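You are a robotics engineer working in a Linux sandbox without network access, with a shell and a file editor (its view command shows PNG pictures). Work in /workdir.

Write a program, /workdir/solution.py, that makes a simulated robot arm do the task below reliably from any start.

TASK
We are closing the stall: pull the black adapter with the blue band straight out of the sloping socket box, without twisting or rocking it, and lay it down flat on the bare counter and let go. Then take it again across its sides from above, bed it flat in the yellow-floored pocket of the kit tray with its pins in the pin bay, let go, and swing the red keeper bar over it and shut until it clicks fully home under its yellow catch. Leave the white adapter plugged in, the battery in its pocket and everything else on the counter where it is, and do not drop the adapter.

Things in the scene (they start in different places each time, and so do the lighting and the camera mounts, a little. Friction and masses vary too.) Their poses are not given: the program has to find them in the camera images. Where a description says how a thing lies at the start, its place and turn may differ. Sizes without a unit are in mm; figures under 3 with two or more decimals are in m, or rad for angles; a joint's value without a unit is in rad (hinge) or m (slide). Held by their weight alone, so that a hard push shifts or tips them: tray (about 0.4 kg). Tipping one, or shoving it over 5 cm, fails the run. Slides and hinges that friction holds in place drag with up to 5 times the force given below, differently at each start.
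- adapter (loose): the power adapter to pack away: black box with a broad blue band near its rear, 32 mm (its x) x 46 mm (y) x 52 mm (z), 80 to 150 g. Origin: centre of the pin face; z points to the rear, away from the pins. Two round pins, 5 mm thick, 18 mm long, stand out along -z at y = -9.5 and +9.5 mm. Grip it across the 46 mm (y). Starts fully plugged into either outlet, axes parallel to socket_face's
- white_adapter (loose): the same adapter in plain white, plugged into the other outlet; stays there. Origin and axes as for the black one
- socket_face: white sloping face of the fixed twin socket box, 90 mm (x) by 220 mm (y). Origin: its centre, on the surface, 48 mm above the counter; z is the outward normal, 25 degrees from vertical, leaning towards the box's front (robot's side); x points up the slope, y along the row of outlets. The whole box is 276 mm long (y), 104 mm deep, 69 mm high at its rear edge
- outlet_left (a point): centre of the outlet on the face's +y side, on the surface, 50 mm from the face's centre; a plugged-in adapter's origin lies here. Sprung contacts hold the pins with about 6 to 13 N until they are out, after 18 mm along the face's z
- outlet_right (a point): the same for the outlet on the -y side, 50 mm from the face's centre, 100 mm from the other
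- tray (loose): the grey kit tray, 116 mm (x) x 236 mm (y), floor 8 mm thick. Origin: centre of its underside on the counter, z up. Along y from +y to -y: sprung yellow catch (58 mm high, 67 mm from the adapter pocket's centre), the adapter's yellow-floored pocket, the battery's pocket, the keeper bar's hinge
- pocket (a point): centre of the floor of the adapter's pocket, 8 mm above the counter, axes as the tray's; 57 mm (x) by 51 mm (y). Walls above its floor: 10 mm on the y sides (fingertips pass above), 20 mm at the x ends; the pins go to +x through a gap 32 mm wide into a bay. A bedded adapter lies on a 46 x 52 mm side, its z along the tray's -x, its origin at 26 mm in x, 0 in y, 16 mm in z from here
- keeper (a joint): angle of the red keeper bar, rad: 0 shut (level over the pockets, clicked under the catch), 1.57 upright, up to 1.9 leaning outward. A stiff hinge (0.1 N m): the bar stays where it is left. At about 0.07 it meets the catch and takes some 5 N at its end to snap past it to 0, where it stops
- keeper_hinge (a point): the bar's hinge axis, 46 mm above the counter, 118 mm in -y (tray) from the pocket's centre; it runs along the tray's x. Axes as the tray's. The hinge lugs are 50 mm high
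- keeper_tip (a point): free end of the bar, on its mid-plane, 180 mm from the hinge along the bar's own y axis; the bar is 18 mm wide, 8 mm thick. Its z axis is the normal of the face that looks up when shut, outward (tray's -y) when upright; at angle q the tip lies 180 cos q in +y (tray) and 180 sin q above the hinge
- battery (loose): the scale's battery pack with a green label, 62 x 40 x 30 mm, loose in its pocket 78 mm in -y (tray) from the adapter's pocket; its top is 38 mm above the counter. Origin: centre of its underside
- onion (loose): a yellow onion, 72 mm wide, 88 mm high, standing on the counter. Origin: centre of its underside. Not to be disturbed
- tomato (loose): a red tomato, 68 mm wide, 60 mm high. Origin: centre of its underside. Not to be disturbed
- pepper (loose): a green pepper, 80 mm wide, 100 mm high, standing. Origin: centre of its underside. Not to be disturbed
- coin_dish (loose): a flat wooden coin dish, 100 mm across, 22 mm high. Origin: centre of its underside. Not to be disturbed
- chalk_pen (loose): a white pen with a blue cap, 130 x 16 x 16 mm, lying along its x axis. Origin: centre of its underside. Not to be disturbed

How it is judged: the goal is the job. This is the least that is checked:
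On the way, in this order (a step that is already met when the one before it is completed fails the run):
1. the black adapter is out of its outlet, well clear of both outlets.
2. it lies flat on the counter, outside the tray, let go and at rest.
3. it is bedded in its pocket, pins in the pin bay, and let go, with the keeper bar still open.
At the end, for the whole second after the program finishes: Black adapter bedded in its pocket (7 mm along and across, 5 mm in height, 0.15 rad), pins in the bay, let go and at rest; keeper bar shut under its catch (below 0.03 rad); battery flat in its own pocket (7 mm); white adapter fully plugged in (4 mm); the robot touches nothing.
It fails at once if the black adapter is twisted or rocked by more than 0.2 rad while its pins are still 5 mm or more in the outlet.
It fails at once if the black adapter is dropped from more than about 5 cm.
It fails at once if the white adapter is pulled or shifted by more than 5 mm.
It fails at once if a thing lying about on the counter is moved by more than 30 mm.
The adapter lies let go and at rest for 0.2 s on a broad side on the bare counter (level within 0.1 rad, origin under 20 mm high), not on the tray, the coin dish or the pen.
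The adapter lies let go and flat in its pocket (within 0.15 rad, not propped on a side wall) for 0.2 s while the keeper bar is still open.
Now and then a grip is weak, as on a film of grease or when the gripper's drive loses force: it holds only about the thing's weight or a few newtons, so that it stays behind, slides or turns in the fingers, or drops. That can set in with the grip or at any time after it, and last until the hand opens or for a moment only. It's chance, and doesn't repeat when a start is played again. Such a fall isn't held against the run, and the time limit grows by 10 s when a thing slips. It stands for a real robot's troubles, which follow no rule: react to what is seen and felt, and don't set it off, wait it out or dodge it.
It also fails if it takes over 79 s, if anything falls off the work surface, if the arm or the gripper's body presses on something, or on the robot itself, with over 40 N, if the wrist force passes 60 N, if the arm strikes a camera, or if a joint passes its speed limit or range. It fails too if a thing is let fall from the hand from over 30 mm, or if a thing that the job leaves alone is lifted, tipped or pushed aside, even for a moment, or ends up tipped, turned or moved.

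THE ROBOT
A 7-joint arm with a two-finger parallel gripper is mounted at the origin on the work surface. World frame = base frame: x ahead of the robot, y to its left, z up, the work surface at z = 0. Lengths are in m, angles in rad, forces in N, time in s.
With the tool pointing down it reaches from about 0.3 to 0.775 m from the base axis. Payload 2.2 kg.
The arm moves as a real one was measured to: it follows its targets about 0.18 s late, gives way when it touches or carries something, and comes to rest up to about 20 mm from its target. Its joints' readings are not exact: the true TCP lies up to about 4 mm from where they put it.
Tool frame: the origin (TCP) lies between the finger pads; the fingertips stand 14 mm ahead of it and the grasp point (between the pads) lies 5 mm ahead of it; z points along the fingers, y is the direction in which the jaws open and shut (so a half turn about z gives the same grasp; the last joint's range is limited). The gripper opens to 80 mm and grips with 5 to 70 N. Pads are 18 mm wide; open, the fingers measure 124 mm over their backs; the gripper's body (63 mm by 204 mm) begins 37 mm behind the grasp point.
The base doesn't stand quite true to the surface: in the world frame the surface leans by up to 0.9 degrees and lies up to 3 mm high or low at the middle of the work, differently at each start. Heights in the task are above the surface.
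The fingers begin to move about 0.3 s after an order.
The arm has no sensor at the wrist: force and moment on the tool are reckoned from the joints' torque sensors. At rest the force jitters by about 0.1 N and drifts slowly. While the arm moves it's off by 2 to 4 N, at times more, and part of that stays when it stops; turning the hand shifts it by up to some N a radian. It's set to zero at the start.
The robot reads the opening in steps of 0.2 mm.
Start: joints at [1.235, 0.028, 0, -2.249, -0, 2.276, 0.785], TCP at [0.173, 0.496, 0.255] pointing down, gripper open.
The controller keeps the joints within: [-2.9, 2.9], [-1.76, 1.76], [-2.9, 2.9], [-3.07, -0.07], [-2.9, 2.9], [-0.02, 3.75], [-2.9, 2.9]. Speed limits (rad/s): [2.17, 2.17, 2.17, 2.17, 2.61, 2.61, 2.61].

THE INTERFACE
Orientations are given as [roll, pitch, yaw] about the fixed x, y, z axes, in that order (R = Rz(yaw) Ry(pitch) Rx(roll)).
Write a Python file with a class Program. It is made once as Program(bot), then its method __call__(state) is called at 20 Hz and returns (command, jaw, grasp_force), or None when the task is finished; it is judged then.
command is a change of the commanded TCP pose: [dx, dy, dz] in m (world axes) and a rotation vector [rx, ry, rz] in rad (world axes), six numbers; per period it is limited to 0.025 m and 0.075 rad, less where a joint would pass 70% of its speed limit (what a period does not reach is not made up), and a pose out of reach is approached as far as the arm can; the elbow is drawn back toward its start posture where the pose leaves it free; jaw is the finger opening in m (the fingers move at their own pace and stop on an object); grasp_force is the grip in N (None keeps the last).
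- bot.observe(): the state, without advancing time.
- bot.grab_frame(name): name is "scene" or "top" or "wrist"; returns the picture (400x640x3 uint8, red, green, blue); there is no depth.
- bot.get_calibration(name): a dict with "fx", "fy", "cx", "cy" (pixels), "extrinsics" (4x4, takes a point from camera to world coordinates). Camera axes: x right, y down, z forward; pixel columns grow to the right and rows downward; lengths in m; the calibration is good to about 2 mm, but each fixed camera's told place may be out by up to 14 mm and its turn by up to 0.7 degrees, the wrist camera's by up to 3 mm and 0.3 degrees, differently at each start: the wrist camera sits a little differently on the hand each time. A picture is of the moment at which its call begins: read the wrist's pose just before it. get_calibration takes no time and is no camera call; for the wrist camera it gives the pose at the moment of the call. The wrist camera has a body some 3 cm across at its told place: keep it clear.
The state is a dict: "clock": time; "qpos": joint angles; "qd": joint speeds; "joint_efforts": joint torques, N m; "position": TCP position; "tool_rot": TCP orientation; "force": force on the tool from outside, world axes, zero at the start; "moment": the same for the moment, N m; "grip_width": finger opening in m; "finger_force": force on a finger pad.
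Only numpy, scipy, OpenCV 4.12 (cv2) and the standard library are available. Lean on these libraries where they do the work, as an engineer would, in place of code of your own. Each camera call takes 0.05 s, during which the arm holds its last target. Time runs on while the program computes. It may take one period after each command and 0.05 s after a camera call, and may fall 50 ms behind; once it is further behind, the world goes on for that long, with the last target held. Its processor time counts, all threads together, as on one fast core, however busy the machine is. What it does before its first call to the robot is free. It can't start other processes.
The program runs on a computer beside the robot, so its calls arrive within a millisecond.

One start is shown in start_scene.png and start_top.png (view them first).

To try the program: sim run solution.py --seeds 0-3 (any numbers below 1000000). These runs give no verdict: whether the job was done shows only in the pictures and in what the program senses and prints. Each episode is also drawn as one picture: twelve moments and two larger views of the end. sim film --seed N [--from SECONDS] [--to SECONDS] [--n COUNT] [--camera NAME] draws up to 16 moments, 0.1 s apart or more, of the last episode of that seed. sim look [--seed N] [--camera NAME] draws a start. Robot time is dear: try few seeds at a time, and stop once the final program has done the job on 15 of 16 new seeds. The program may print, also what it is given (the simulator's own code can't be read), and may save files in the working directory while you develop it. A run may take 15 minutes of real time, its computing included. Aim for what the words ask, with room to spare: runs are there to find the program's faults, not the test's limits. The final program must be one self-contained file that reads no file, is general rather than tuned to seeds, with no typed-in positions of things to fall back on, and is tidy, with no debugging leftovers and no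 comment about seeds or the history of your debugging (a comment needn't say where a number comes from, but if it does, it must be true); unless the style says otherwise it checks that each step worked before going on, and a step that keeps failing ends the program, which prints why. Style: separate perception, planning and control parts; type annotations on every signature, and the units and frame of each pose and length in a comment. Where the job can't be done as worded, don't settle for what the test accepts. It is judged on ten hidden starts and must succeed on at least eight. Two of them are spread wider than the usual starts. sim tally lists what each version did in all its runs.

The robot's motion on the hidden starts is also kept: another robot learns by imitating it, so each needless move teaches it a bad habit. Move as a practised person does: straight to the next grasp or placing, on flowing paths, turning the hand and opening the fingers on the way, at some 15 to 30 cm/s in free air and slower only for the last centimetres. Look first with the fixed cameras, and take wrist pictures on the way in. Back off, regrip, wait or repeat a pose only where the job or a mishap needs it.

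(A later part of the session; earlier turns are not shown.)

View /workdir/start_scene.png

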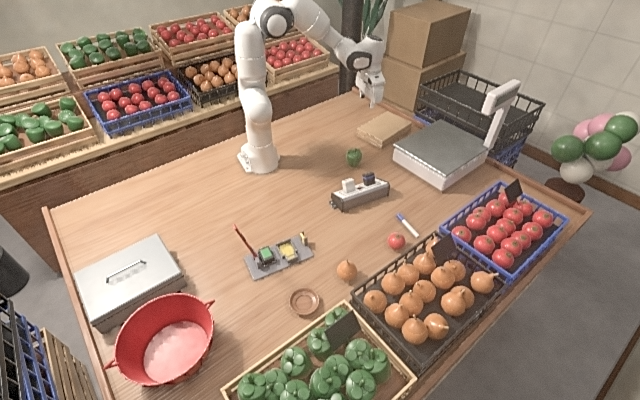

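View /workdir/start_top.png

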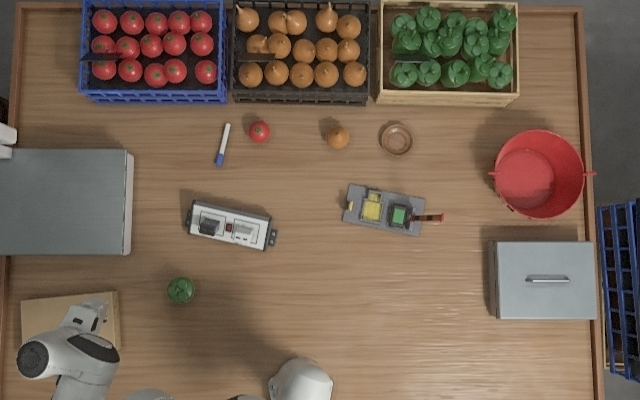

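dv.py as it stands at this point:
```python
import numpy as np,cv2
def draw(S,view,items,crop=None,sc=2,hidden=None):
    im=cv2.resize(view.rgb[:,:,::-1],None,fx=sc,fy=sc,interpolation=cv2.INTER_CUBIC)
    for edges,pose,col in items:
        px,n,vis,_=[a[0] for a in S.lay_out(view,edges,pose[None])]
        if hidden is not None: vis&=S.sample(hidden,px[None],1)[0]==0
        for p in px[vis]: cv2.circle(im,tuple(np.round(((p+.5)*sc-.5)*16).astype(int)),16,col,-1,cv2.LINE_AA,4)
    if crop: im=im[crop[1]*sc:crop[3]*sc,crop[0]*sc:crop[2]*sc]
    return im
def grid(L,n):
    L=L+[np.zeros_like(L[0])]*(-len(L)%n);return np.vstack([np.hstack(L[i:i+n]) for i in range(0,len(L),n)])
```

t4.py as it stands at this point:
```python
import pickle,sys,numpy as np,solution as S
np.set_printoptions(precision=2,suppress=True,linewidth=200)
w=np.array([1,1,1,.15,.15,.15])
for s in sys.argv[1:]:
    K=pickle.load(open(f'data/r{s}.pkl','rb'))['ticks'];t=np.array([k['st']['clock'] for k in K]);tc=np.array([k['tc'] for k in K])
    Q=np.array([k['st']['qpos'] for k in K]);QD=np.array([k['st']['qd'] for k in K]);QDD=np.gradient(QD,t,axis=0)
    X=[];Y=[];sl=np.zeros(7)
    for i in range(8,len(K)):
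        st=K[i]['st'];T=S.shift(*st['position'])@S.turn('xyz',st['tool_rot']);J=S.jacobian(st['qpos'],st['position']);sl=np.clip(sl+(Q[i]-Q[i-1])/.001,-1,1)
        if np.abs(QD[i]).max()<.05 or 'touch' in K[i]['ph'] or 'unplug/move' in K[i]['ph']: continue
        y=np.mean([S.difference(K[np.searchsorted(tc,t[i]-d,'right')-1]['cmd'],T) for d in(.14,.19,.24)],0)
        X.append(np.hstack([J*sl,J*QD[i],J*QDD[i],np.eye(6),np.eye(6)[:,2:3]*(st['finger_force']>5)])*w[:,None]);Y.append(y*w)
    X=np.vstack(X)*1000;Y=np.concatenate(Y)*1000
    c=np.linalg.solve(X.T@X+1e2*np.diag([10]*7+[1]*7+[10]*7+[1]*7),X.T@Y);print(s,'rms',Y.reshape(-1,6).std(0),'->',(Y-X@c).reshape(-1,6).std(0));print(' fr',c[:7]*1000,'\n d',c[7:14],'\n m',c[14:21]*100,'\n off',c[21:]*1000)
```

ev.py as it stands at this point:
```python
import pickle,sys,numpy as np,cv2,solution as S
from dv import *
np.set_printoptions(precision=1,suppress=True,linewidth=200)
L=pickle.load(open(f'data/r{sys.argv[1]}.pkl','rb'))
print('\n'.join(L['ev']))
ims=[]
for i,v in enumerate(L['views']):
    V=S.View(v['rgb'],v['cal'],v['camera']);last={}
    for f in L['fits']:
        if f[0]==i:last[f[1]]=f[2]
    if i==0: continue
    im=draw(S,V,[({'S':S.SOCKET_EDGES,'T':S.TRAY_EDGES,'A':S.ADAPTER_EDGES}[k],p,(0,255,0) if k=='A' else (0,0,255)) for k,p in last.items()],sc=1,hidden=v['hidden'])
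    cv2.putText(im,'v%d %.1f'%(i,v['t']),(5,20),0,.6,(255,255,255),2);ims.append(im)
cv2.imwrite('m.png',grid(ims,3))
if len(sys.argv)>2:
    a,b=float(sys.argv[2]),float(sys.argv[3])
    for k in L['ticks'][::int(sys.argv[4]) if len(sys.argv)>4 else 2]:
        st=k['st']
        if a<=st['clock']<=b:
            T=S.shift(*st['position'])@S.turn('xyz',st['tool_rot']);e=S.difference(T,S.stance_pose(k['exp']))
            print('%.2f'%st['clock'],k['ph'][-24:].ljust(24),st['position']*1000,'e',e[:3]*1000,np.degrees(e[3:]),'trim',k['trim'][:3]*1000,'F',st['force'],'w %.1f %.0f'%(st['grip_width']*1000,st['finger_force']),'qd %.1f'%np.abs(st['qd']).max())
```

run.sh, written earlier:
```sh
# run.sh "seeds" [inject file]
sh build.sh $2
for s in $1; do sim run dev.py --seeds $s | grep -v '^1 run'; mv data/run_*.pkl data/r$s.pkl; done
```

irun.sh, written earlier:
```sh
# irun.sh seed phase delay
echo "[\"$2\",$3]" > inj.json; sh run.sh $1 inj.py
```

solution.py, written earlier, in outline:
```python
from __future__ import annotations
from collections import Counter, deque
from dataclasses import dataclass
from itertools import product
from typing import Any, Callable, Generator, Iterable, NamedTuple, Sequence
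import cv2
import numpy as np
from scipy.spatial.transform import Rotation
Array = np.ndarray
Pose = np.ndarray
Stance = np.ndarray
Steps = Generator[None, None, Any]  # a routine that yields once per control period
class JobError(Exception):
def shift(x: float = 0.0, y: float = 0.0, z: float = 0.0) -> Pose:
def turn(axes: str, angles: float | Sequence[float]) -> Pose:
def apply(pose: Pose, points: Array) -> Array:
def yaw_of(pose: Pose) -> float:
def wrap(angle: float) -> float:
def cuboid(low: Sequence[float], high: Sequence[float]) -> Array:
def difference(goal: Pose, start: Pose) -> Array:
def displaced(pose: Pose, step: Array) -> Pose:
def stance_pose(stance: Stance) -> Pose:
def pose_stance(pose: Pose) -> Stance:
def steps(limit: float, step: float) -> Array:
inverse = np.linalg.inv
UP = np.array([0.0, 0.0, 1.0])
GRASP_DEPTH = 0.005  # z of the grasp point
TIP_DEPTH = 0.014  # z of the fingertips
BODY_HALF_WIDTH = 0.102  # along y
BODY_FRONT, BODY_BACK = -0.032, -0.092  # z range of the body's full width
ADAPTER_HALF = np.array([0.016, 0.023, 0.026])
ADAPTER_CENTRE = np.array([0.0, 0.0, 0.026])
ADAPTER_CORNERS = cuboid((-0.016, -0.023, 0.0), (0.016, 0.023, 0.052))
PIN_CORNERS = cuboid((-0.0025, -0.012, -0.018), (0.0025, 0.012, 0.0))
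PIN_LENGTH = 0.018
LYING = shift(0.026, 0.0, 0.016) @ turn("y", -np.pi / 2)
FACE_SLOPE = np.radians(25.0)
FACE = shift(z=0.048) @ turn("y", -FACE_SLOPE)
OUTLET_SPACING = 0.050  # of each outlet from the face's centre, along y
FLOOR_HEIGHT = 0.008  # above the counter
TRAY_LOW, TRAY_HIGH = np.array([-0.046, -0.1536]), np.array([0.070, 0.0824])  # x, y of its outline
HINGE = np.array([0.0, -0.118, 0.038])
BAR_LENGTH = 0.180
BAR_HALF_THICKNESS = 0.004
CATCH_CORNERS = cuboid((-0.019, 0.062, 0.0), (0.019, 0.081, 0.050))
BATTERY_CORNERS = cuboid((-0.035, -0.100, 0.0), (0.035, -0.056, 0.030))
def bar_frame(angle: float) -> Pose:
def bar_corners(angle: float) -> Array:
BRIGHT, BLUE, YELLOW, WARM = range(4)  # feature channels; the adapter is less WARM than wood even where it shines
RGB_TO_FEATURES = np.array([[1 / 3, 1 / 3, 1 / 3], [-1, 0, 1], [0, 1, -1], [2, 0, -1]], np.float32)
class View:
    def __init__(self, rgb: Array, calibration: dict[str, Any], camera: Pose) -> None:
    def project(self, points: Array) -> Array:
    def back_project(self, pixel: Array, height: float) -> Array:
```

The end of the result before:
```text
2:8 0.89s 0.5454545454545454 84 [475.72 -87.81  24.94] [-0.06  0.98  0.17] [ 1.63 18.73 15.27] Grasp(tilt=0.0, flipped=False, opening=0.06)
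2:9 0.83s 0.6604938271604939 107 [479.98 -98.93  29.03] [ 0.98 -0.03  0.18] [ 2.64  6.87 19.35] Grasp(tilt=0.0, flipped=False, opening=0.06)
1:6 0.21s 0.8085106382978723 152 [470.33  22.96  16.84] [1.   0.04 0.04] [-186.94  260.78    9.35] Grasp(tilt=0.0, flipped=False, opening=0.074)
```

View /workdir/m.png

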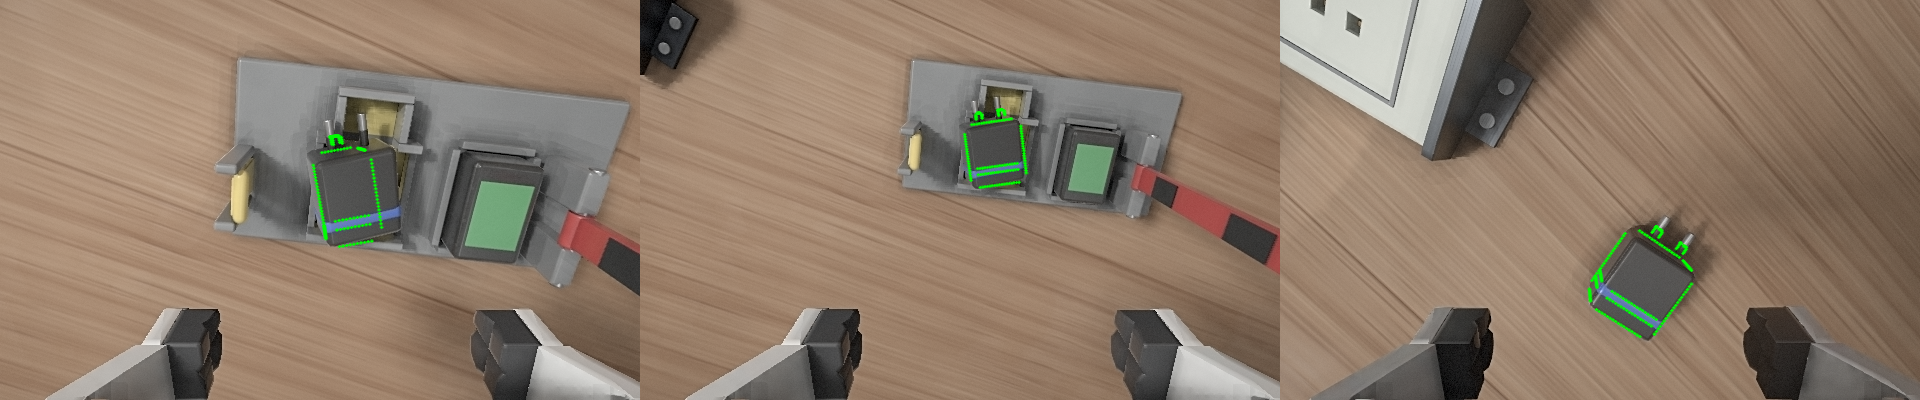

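```bash
cd /workdir; cat > t4.py <<'E'
import pickle,numpy as np,cv2,solution as S
from solution import *
from dv import *
np.set_printoptions(precision=2,suppress=True,linewidth=200)
L=pickle.load(open('data/r2.pkl','rb'));v=L['views'][8];V=View(v['rgb'],v['cal'],v['camera']);V.hidden=v['hidden']
P=[f for f in L['fits'] if f[0]==9 and f[1]=='A'][-1][2];rng=np.random.default_rng(0);F=[]
C=P@shift(*ADAPTER_CENTRE);C[:3,3]=(.479,-.098,.036)
for k in range(400):
    g=displaced(C,rng.normal(size=6)*[.003,.003,.008,.2,.2,.05])@shift(*-ADAPTER_CENTRE)
    F.append(refine(V,ADAPTER_EDGES,g,(.01,)*3+(.15,)*3,8,V.hidden))
F.sort(key=lambda f:-f.support)
for f in F[:40:4]:print(f.support,f.count,apply(f.pose,ADAPTER_CENTRE)*1000,f.pose[2,:3])
im=draw(S,V,[(ADAPTER_EDGES,F[0].pose,(0,255,0))],crop=(260,80,460,280),sc=4,hidden=V.hidden)
w=cv2.resize(np.clip(V.features[80:280,260:460,WARM],0,255).astype(np.uint8),None,fx=4,fy=4)
cv2.imwrite('m.png',np.hstack([im,cv2.cvtColor(w,8)]))
E
python3 t4.py
```

View /workdir/m.png

```text
0.6666666666666666 112 [481.06 -92.68  26.51] [ 1.    0.06 -0.07]
0.6382978723404256 120 [480.4  -91.28  28.09] [ 0.96  0.27 -0.03]
0.6309523809523809 106 [481.05 -92.78  26.35] [ 1.    0.06 -0.06]
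0.625 105 [481.2  -92.7   26.87] [ 1.    0.06 -0.07]
0.6071428571428571 102 [481.01 -92.77  26.48] [ 1.    0.05 -0.06]
0.5833333333333334 98 [480.27 -93.55  30.33] [0.98 0.05 0.16]
0.5773809523809523 97 [481.17 -92.72  27.64] [ 1.    0.05 -0.05]
0.5585106382978723 105 [480.87 -92.01  27.29] [ 0.99  0.14 -0.06]
0.5478723404255319 103 [479.48 -91.6   27.62] [0.95 0.3  0.05]
0.5416666666666666 91 [480.39 -93.08  26.54] [1.   0.06 0.  ]
```

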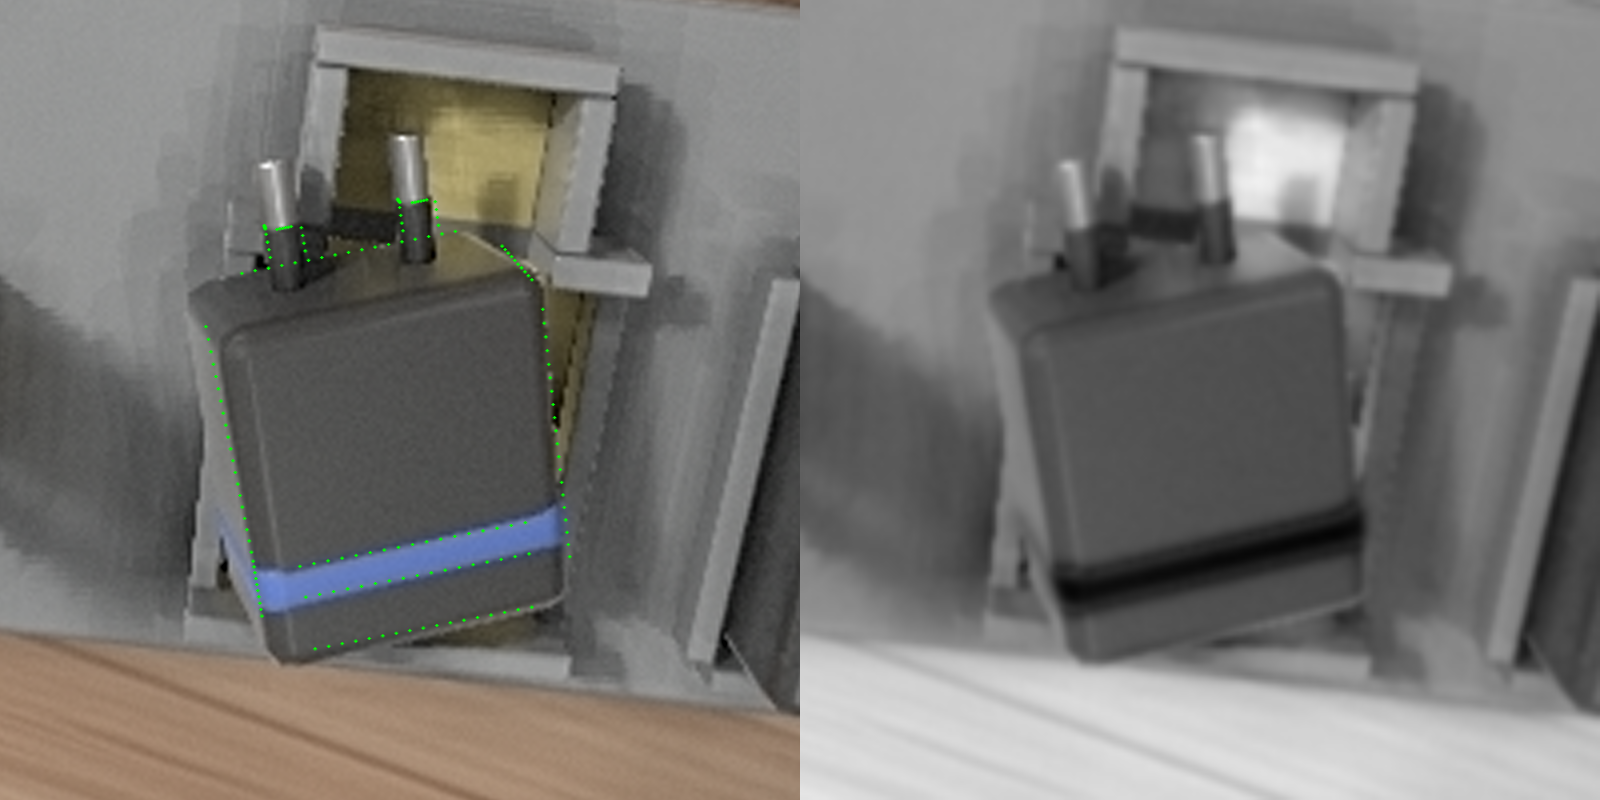

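```bash
cd /workdir; sh irun.sh 2 bed 1.0; sh irun.sh 5 unplug/pull 0.75; for s in 2 5; do python3 ev.py $s | cut -c1-150 | tail -n +9; cp m.png m$s.png; done
```

```text
seed 2: ran (38.38 s, 4.12 s of it while the program computed)
  peaks (forces smoothed over 0.04 s; joint_speed as a share of its limit): {'wrist_N': 8.39, 'joint_speed': 0.69}
  printed:
    14.1 s: the fingers have lost the adapter
    17.1 s: the fingers have lost the adapter
    27.1 s: the adapter stands on a wall of the pocket
    30.2 s: the adapter stands on a wall of the pocket
    33.4 s: the adapter stands on a wall of the pocket
    36.5 s: the adapter stands on a wall of the pocket
    Stopped: the step 'bed' keeps failing.
seed 2 drawn, picture: /workdir/pics/film_33_2.png
seed 5: ran (24.26 s, 1.16 s of it while the program computed)
  peaks (forces smoothed over 0.04 s; joint_speed as a share of its limit): {'wrist_N': 21.03, 'joint_speed': 0.54}
  printed:
    5.4 s: the fingers have lost the adapter
    Done: the adapter is packed and the keeper bar is shut.
seed 5 drawn, picture: /workdir/pics/film_34_5.png
5.26 v5 held_adapter 8ms sup 0.95 n 73 [ 0.1  0.2 10.2] zaxis [-0.762 -0.    -0.647]
5.26 v5 choose_spot 8ms (array([0.38060001, 0.08510955, 1.52      ]), 0.12084935842814662)
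5.26 == ['lay_down']
8.06 v6 held_adapter 7ms sup 0.90 n 69 [-0.1 -0.  10.1] zaxis [-0.762 -0.003 -0.648]
9.81 v6 choose_top_grasp 5ms Grasp(tilt=0.0, flipped=False, opening=0.074)
10.81 == ['take']
11.11 v7 resting_adapter 7ms sup 0.79 n 132 [384.6  86.8  15.8] zaxis [-0.071 -0.997  0.017]
12.66 == ['bed']
14.06 == ['find_adapter']
14.81 v8 stray_adapter 238ms sup 0.76 n 143 [480.8 -89.9  32.5] zaxis [-0.781 -0.625 -0.016]
14.81 v8 choose_top_grasp 8ms Grasp(tilt=0.0, flipped=False, opening=0.06)
15.57 == ['take']
15.88 v9 resting_adapter 8ms sup 0.66 n 125 [481.9 -87.7  31.8] zaxis [-0.779 -0.626 -0.03 ]
17.12 == ['find_adapter']
18.48 v10 stray_adapter 869ms sup 0.46 n 71 [492.5 -88.6  39.5] zaxis [-0.023  0.001 -1.   ]
20.18 v11 stray_adapter 903ms sup 0.75 n 141 [481.5 -94.4  32.1] zaxis [-0.784 -0.62  -0.019]
20.18 v11 choose_top_grasp 8ms Grasp(tilt=0.0, flipped=False, opening=0.06)
22.02 == ['take']
22.32 v12 resting_adapter 5ms sup 0.74 n 140 [482.3 -88.2  31.3] zaxis [-0.788 -0.615 -0.023]
23.77 == ['bed']
24.48 v13 held_adapter 135ms sup 0.33 n 31 [-2.1  0.4 18.1] zaxis [-1.    -0.002 -0.003]
24.48 v13 update_tray 8ms True sup 0.84 n 115 [479.9 -95.5   6.6] [-0.6  0.1 13.4]
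24.99 v14 held_adapter 114ms sup 0.39 n 48 [ 2.8  0.7 39.6] zaxis [-0.423  0.     0.906]
24.99 v14 update_tray 0ms True sup 0.85 n 121 [480.4 -94.7   6.1] [-0.8  0.4 13.5]
25.62 v15 held_adapter 145ms sup 0.52 n 66 [20.7  1.1 32.9] zaxis [-0.531 -0.     0.847]
25.62 v15 update_tray 3ms True sup 0.74 n 70 [480.2 -92.2   6.6] [-0.8  0.3 13.6]
28.09 v16 held_adapter 126ms sup 0.44 n 54 [ 3.   0.7 38.9] zaxis [-0.423  0.     0.906]
28.09 v16 update_tray 0ms True sup 0.77 n 90 [481.  -93.9   7. ] [-1.   0.4 13.1]
28.52 v17 held_adapter 107ms sup 0.41 n 36 [ 1.3 -0.3 14.1] zaxis [-0.921  0.001  0.39 ]
28.52 v17 update_tray 0ms True sup 0.82 n 107 [481.  -94.8   6.6] [-1.   0.4 13.1]
29.15 v18 held_adapter 109ms sup 0.36 n 44 [ 3.1  0.6 38.6] zaxis [-0.427  0.     0.904]
29.15 v18 update_tray 4ms True sup 0.76 n 81 [481.1 -93.    6.7] [-1.1  0.5 13.2]
31.18 v19 held_adapter 121ms sup 0.36 n 33 [-2.   0.5 18.1] zaxis [-0.999 -0.001  0.053]
31.18 v19 update_tray 4ms True sup 0.71 n 79 [481.7 -93.6   7.3] [-1.2  0.6 12.9]
31.62 v20 held_adapter 124ms sup 0.34 n 31 [-1.8  0.2 17.6] zaxis [-0.999 -0.001  0.052]
31.62 v20 update_tray 0ms True sup 0.81 n 104 [481.6 -94.5   6.8] [-1.2  0.7 12.8]
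32.27 v21 held_adapter 119ms sup 0.39 n 36 [-1.   1.2 16.1] zaxis [-0.996 -0.001  0.094]
32.27 v21 update_tray 3ms True sup 0.80 n 86 [481.7 -92.9   7. ] [-1.4  0.6 12.8]
34.31 v22 held_adapter 123ms sup 0.37 n 34 [-1.9  0.5 17.7] zaxis [-0.999 -0.     0.054]
34.31 v22 update_tray 0ms True sup 0.76 n 91 [482.4 -92.8   7.5] [-1.5  0.7 12.5]
34.76 v23 held_adapter 122ms sup 0.38 n 36 [-2.3  0.6 18.4] zaxis [-1.    -0.001  0.017]
34.76 v23 update_tray 4ms True sup 0.81 n 105 [482.4 -94.4   7.2] [-1.5  0.9 12.4]
35.40 v24 held_adapter 104ms sup 0.35 n 33 [-2.2  0.5 18.3] zaxis [-0.999 -0.     0.044]
35.40 v24 update_tray 3ms True sup 0.81 n 88 [482.6 -92.9   7.4] [-1.6  0.8 12.4]
36.92 == []
5.42 == ['find_adapter']
6.02 v5 plugged_adapter 2ms sup 0.18 n 23 [514.9 212.3  94.5] zaxis [-0.421  0.084  0.903]
6.82 v6 stray_adapter 873ms sup 0.73 n 137 [414.6 199.4  17.5] zaxis [-0.905 -0.425  0.003]
6.82 v6 choose_top_grasp 7ms Grasp(tilt=0.0, flipped=False, opening=0.074)
8.51 == ['take']
8.81 v7 resting_adapter 7ms sup 0.77 n 129 [412.5 202.9  17.5] zaxis [-0.905 -0.425  0.012]
10.46 == ['bed']
12.61 v8 held_adapter 9ms sup 0.77 n 68 [-1.  -0.  10.3] zaxis [-1.    -0.001  0.007]
12.61 v8 update_tray 7ms True sup 0.77 n 105 [ 480.6 -262.3    4.1] [-0.2  0.2 -5.4]
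13.01 v9 held_adapter 7ms sup 0.75 n 66 [-1.   0.1 10.3] zaxis [-1.    -0.001  0.011]
13.01 v9 update_tray 3ms True sup 0.70 n 88 [ 481.9 -261.4    3.8] [-0.4  0.3 -5.4]
13.41 v10 held_adapter 11ms sup 0.80 n 70 [-0.9 -0.  10.3] zaxis [-1.    -0.002  0.012]
13.41 v10 update_tray 3ms True sup 0.62 n 58 [ 482.3 -259.8    3.3] [-0.5  0.5 -5.3]
15.81 v11 resting_adapter 5ms sup 0.78 n 98 [ 484.4 -261.6   20. ] zaxis [-0.996  0.087  0.011]
15.81 == ['approach_keeper']
17.36 == ['shut_keeper']
22.76 v12 update_tray 4ms True sup 0.95 n 39 [ 483.8 -267.9    4.1] [-0.5  0.5 -5.3]
22.76 v12 update_keeper 4ms -0.006
22.76 == []
```

View /workdir/m2.png

```bash
cd /workdir; python3 ev.py 2 15.8 24.5 2 | grep ' e \[' | cut -c1-170 | sed -n '1,18p;58,90p'
```

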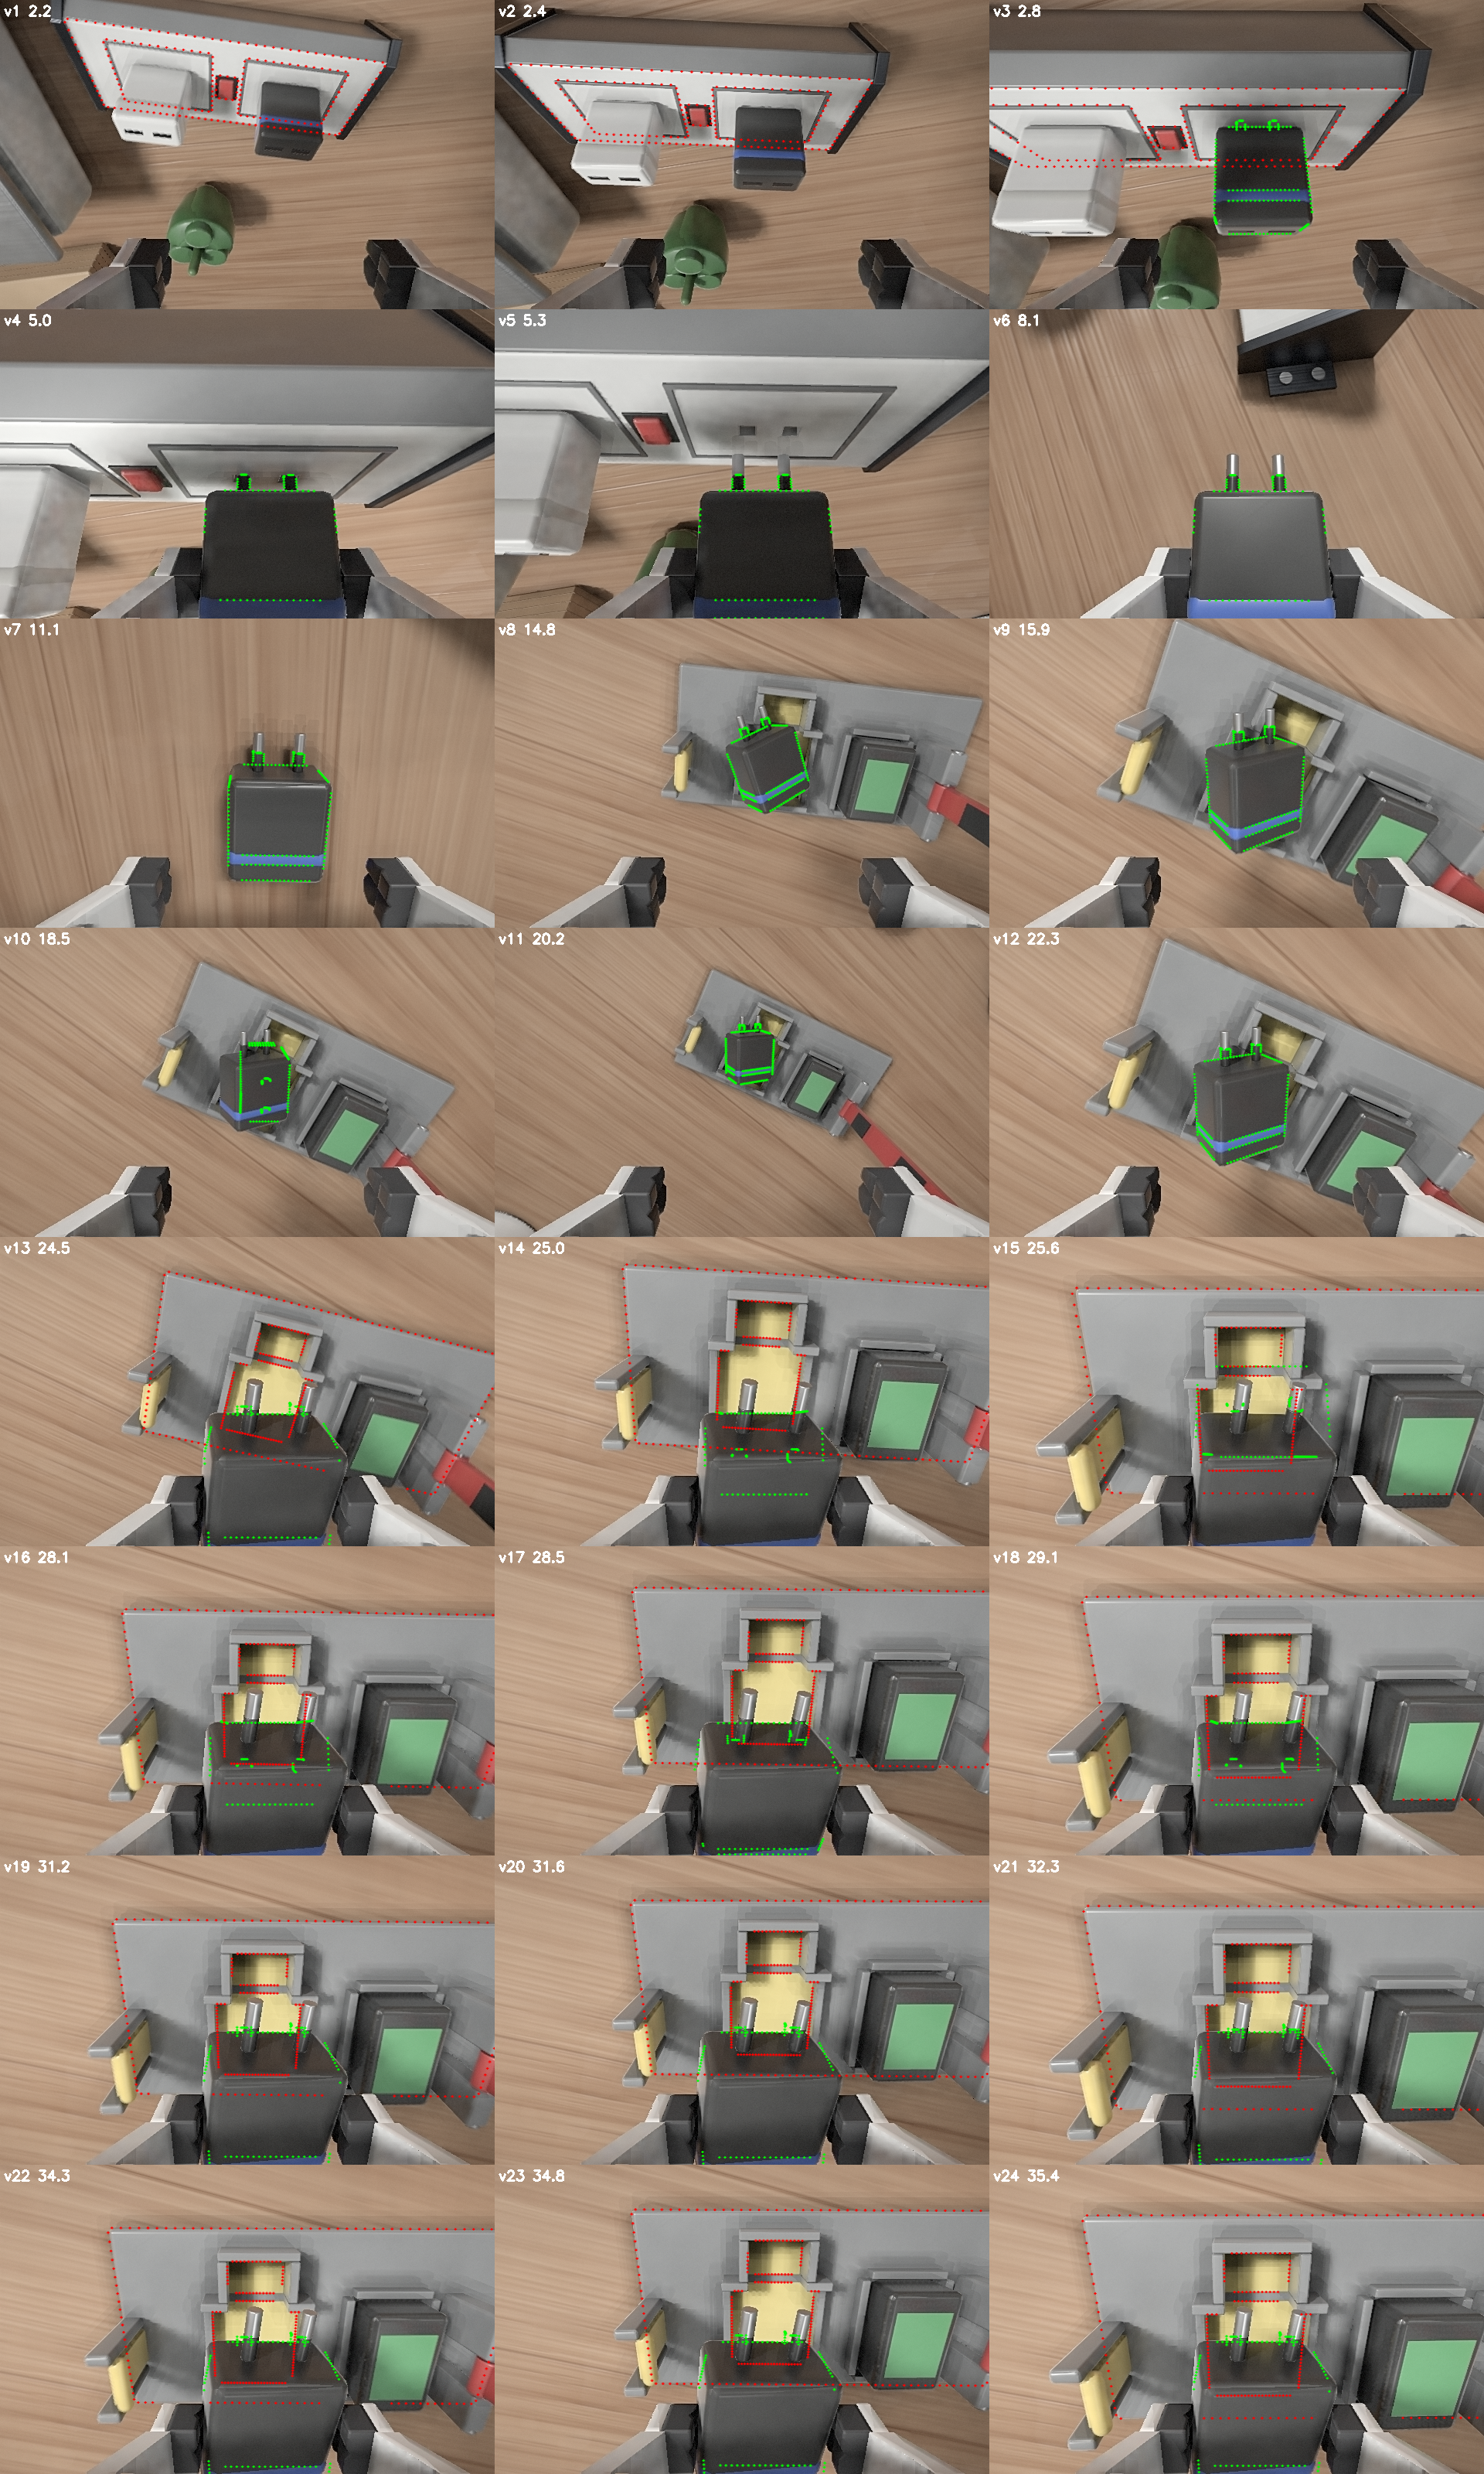

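```text
15.88 take/move/follow         [473.2 -90.7 101.6] e [-7.1 -1.1  0.7] [-0.4 -0.1 -1. ] trim [ 6.8 -2.  -0.9] F [-1.4  0.2  1.1] w 74.0 0 qd 0.5
16.02 take/move/follow         [477.4 -90.7  81.6] e [-3.4 -0.8 -2. ] [-0.4  0.3 -0.4] trim [ 7.8 -1.8  0.3] F [-1.8 -1.   2.6] w 63.3 0 qd 0.3
16.12 take/move/follow         [480.  -90.1  73.5] e [-0.8 -0.2 -1.8] [-0.3  0.3 -0.2] trim [ 7.8 -1.7  1.3] F [-1.9 -0.9  2.4] w 60.4 0 qd 0.2
16.23 take/grip/arrive/until   [482.  -89.5  67.6] e [ 1.1  0.2 -0.8] [-0.2  0.2  0. ] trim [ 7.4 -1.8  1.2] F [-0.5 -2.   2.3] w 60.2 0 qd 0.2
16.32 take/grip/arrive/until   [482.9 -89.1  62.5] e [1.9 0.3 0.8] [-0.1  0.1  0.1] trim [ 6.8 -1.9  0.9] F [-0.2 -1.6  1.6] w 59.9 0 qd 0.1
16.43 take/grip/arrive/until   [483.2 -88.8  57.5] e [ 1.9 -0.   2.2] [-0.   0.   0.1] trim [ 6.2 -1.9  0.2] F [ 0.3 -1.3  0.9] w 59.9 0 qd 0.1
16.52 take/grip/arrive/until   [483.1 -88.5  52.7] e [ 1.5 -0.3  2.9] [ 0.  -0.1  0.1] trim [ 5.8 -1.8 -0.6] F [ 0.7 -1.9  1. ] w 59.9 0 qd 0.1
16.62 take/grip/close/until    [482.9 -88.2  49. ] e [ 1.1 -0.3  2.7] [ 0.  -0.1  0. ] trim [ 5.5 -1.7 -1.3] F [-0.3 -1.1  1. ] w 59.9 0 qd 0.1
16.73 take/grip/close/until    [482.7 -87.9  46.8] e [ 0.8 -0.2  1.9] [ 0.1 -0.1  0. ] trim [ 5.3 -1.7 -1.8] F [ 0.2 -1.8  0.9] w 59.9 0 qd 0.0
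16.82 take/grip/close/until    [482.4 -87.7  45.9] e [0.5 0.  1.1] [ 0.1 -0.   0. ] trim [ 5.2 -1.7 -2. ] F [-0.2 -2.2  0.9] w 59.9 0 qd 0.0
16.93 take/grip/close/until    [482.2 -87.5  45.6] e [0.4 0.2 0.8] [0.2 0.  0. ] trim [ 5.1 -1.8 -2.3] F [-0.2 -2.3  1.1] w 57.9 0 qd 0.0
17.02 take/grip/close/until    [482.4 -87.5  45.5] e [0.5 0.2 0.8] [ 0.2 -0.   0. ] trim [ 5.  -1.8 -2.5] F [-0.1 -2.3  0.5] w 52.2 46 qd 0.0
17.12 ter/let_go/release/until [482.4 -87.5  45.5] e [0.5 0.3 0.7] [ 0.2 -0.   0. ] trim [ 4.9 -1.9 -2.6] F [-0.3 -2.6  0.8] w 52.2 46 qd 0.0
17.23 ter/let_go/release/until [482.4 -87.4  45.5] e [0.5 0.3 0.7] [ 0.2 -0.   0. ] trim [ 4.9 -1.9 -2.6] F [-0.4 -2.6  1. ] w 52.2 46 qd 0.0
17.32 ter/let_go/release/until [482.4 -87.4  45.5] e [0.5 0.3 0.6] [ 0.2 -0.  -0. ] trim [ 4.9 -1.9 -2.6] F [-0.5 -2.7  1.1] w 52.2 46 qd 0.0
17.43 ter/let_go/release/until [482.4 -87.5  45.5] e [0.5 0.3 0.6] [ 0.3 -0.  -0. ] trim [ 4.9 -1.9 -2.6] F [-0.6 -2.7  1.2] w 52.2 46 qd 0.0
17.52 find_adapter/move/follow [482.4 -87.3  45.4] e [0.5 0.4 0.5] [ 0.3 -0.1 -0. ] trim [ 4.8 -2.  -2.7] F [-0.  -2.3  0.3] w 58.3 0 qd 0.0
17.62 find_adapter/move/follow [482.4 -86.7  45.1] e [0.5 1.  0.3] [ 0.4 -0.1 -0. ] trim [ 4.6 -2.3 -2.8] F [ 0.1 -2.7  0.1] w 67.9 0 qd 0.0
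23.73 take/move/follow         [483.6 -88.5  43.6] e [ 1.3 -0.3 -0.6] [0.1 0.  0.2] trim [ 4.  -2.  -1.1] F [-1.9 -2.   1.8] w 48.1 47 qd 0.0
23.82 bed/follow               [483.6 -88.5  43.6] e [ 1.3 -0.3 -0.7] [0.1 0.  0.1] trim [ 3.6 -1.9 -0.8] F [-1.9 -2.   2. ] w 48.1 47 qd 0.0
23.93 bed/follow               [483.7 -88.5  43.8] e [ 1.4 -0.3 -2.1] [ 0.1 -0.   0. ] trim [ 3.2 -1.8 -0.1] F [-2.1 -1.8  1.3] w 48.1 47 qd 0.0
24.02 bed/follow               [484.7 -88.7  46.5] e [ 2.4 -0.5 -5.2] [ 0.1 -0.2 -0.1] trim [ 2.5 -1.7  1.8] F [-3.1 -1.6 -1.4] w 48.1 47 qd 0.1
24.12 bed/follow               [486.  -88.8  56.3] e [ 3.8 -0.6 -8.1] [ 0.2 -0.  -0.2] trim [ 1.3 -1.5  4.5] F [-1.7 -1.7 -2.9] w 48.1 47 qd 0.4
24.23 bed/follow               [488.4 -89.1  75.7] e [ 6.4 -0.7 -8.1] [ 0.4  0.  -0.5] trim [-0.7 -1.3  6.9] F [ 1.5 -0.9 -2.1] w 48.1 47 qd 0.6
24.32 bed/move/follow          [489.3 -89.7  99.3] e [ 7.9 -0.7 -4.8] [ 0.6  0.2 -0.8] trim [-3.1 -1.1  7.9] F [ 0.2 -2.  -2.1] w 48.1 47 qd 0.6
24.43 bed/move/follow          [486.4 -90.1 118. ] e [ 6.2 -0.2 -0.4] [ 0.8  0.2 -0.8] trim [-4.8 -1.1  7.4] F [-0.1 -2.6 -0.4] w 48.1 47 qd 0.8
```

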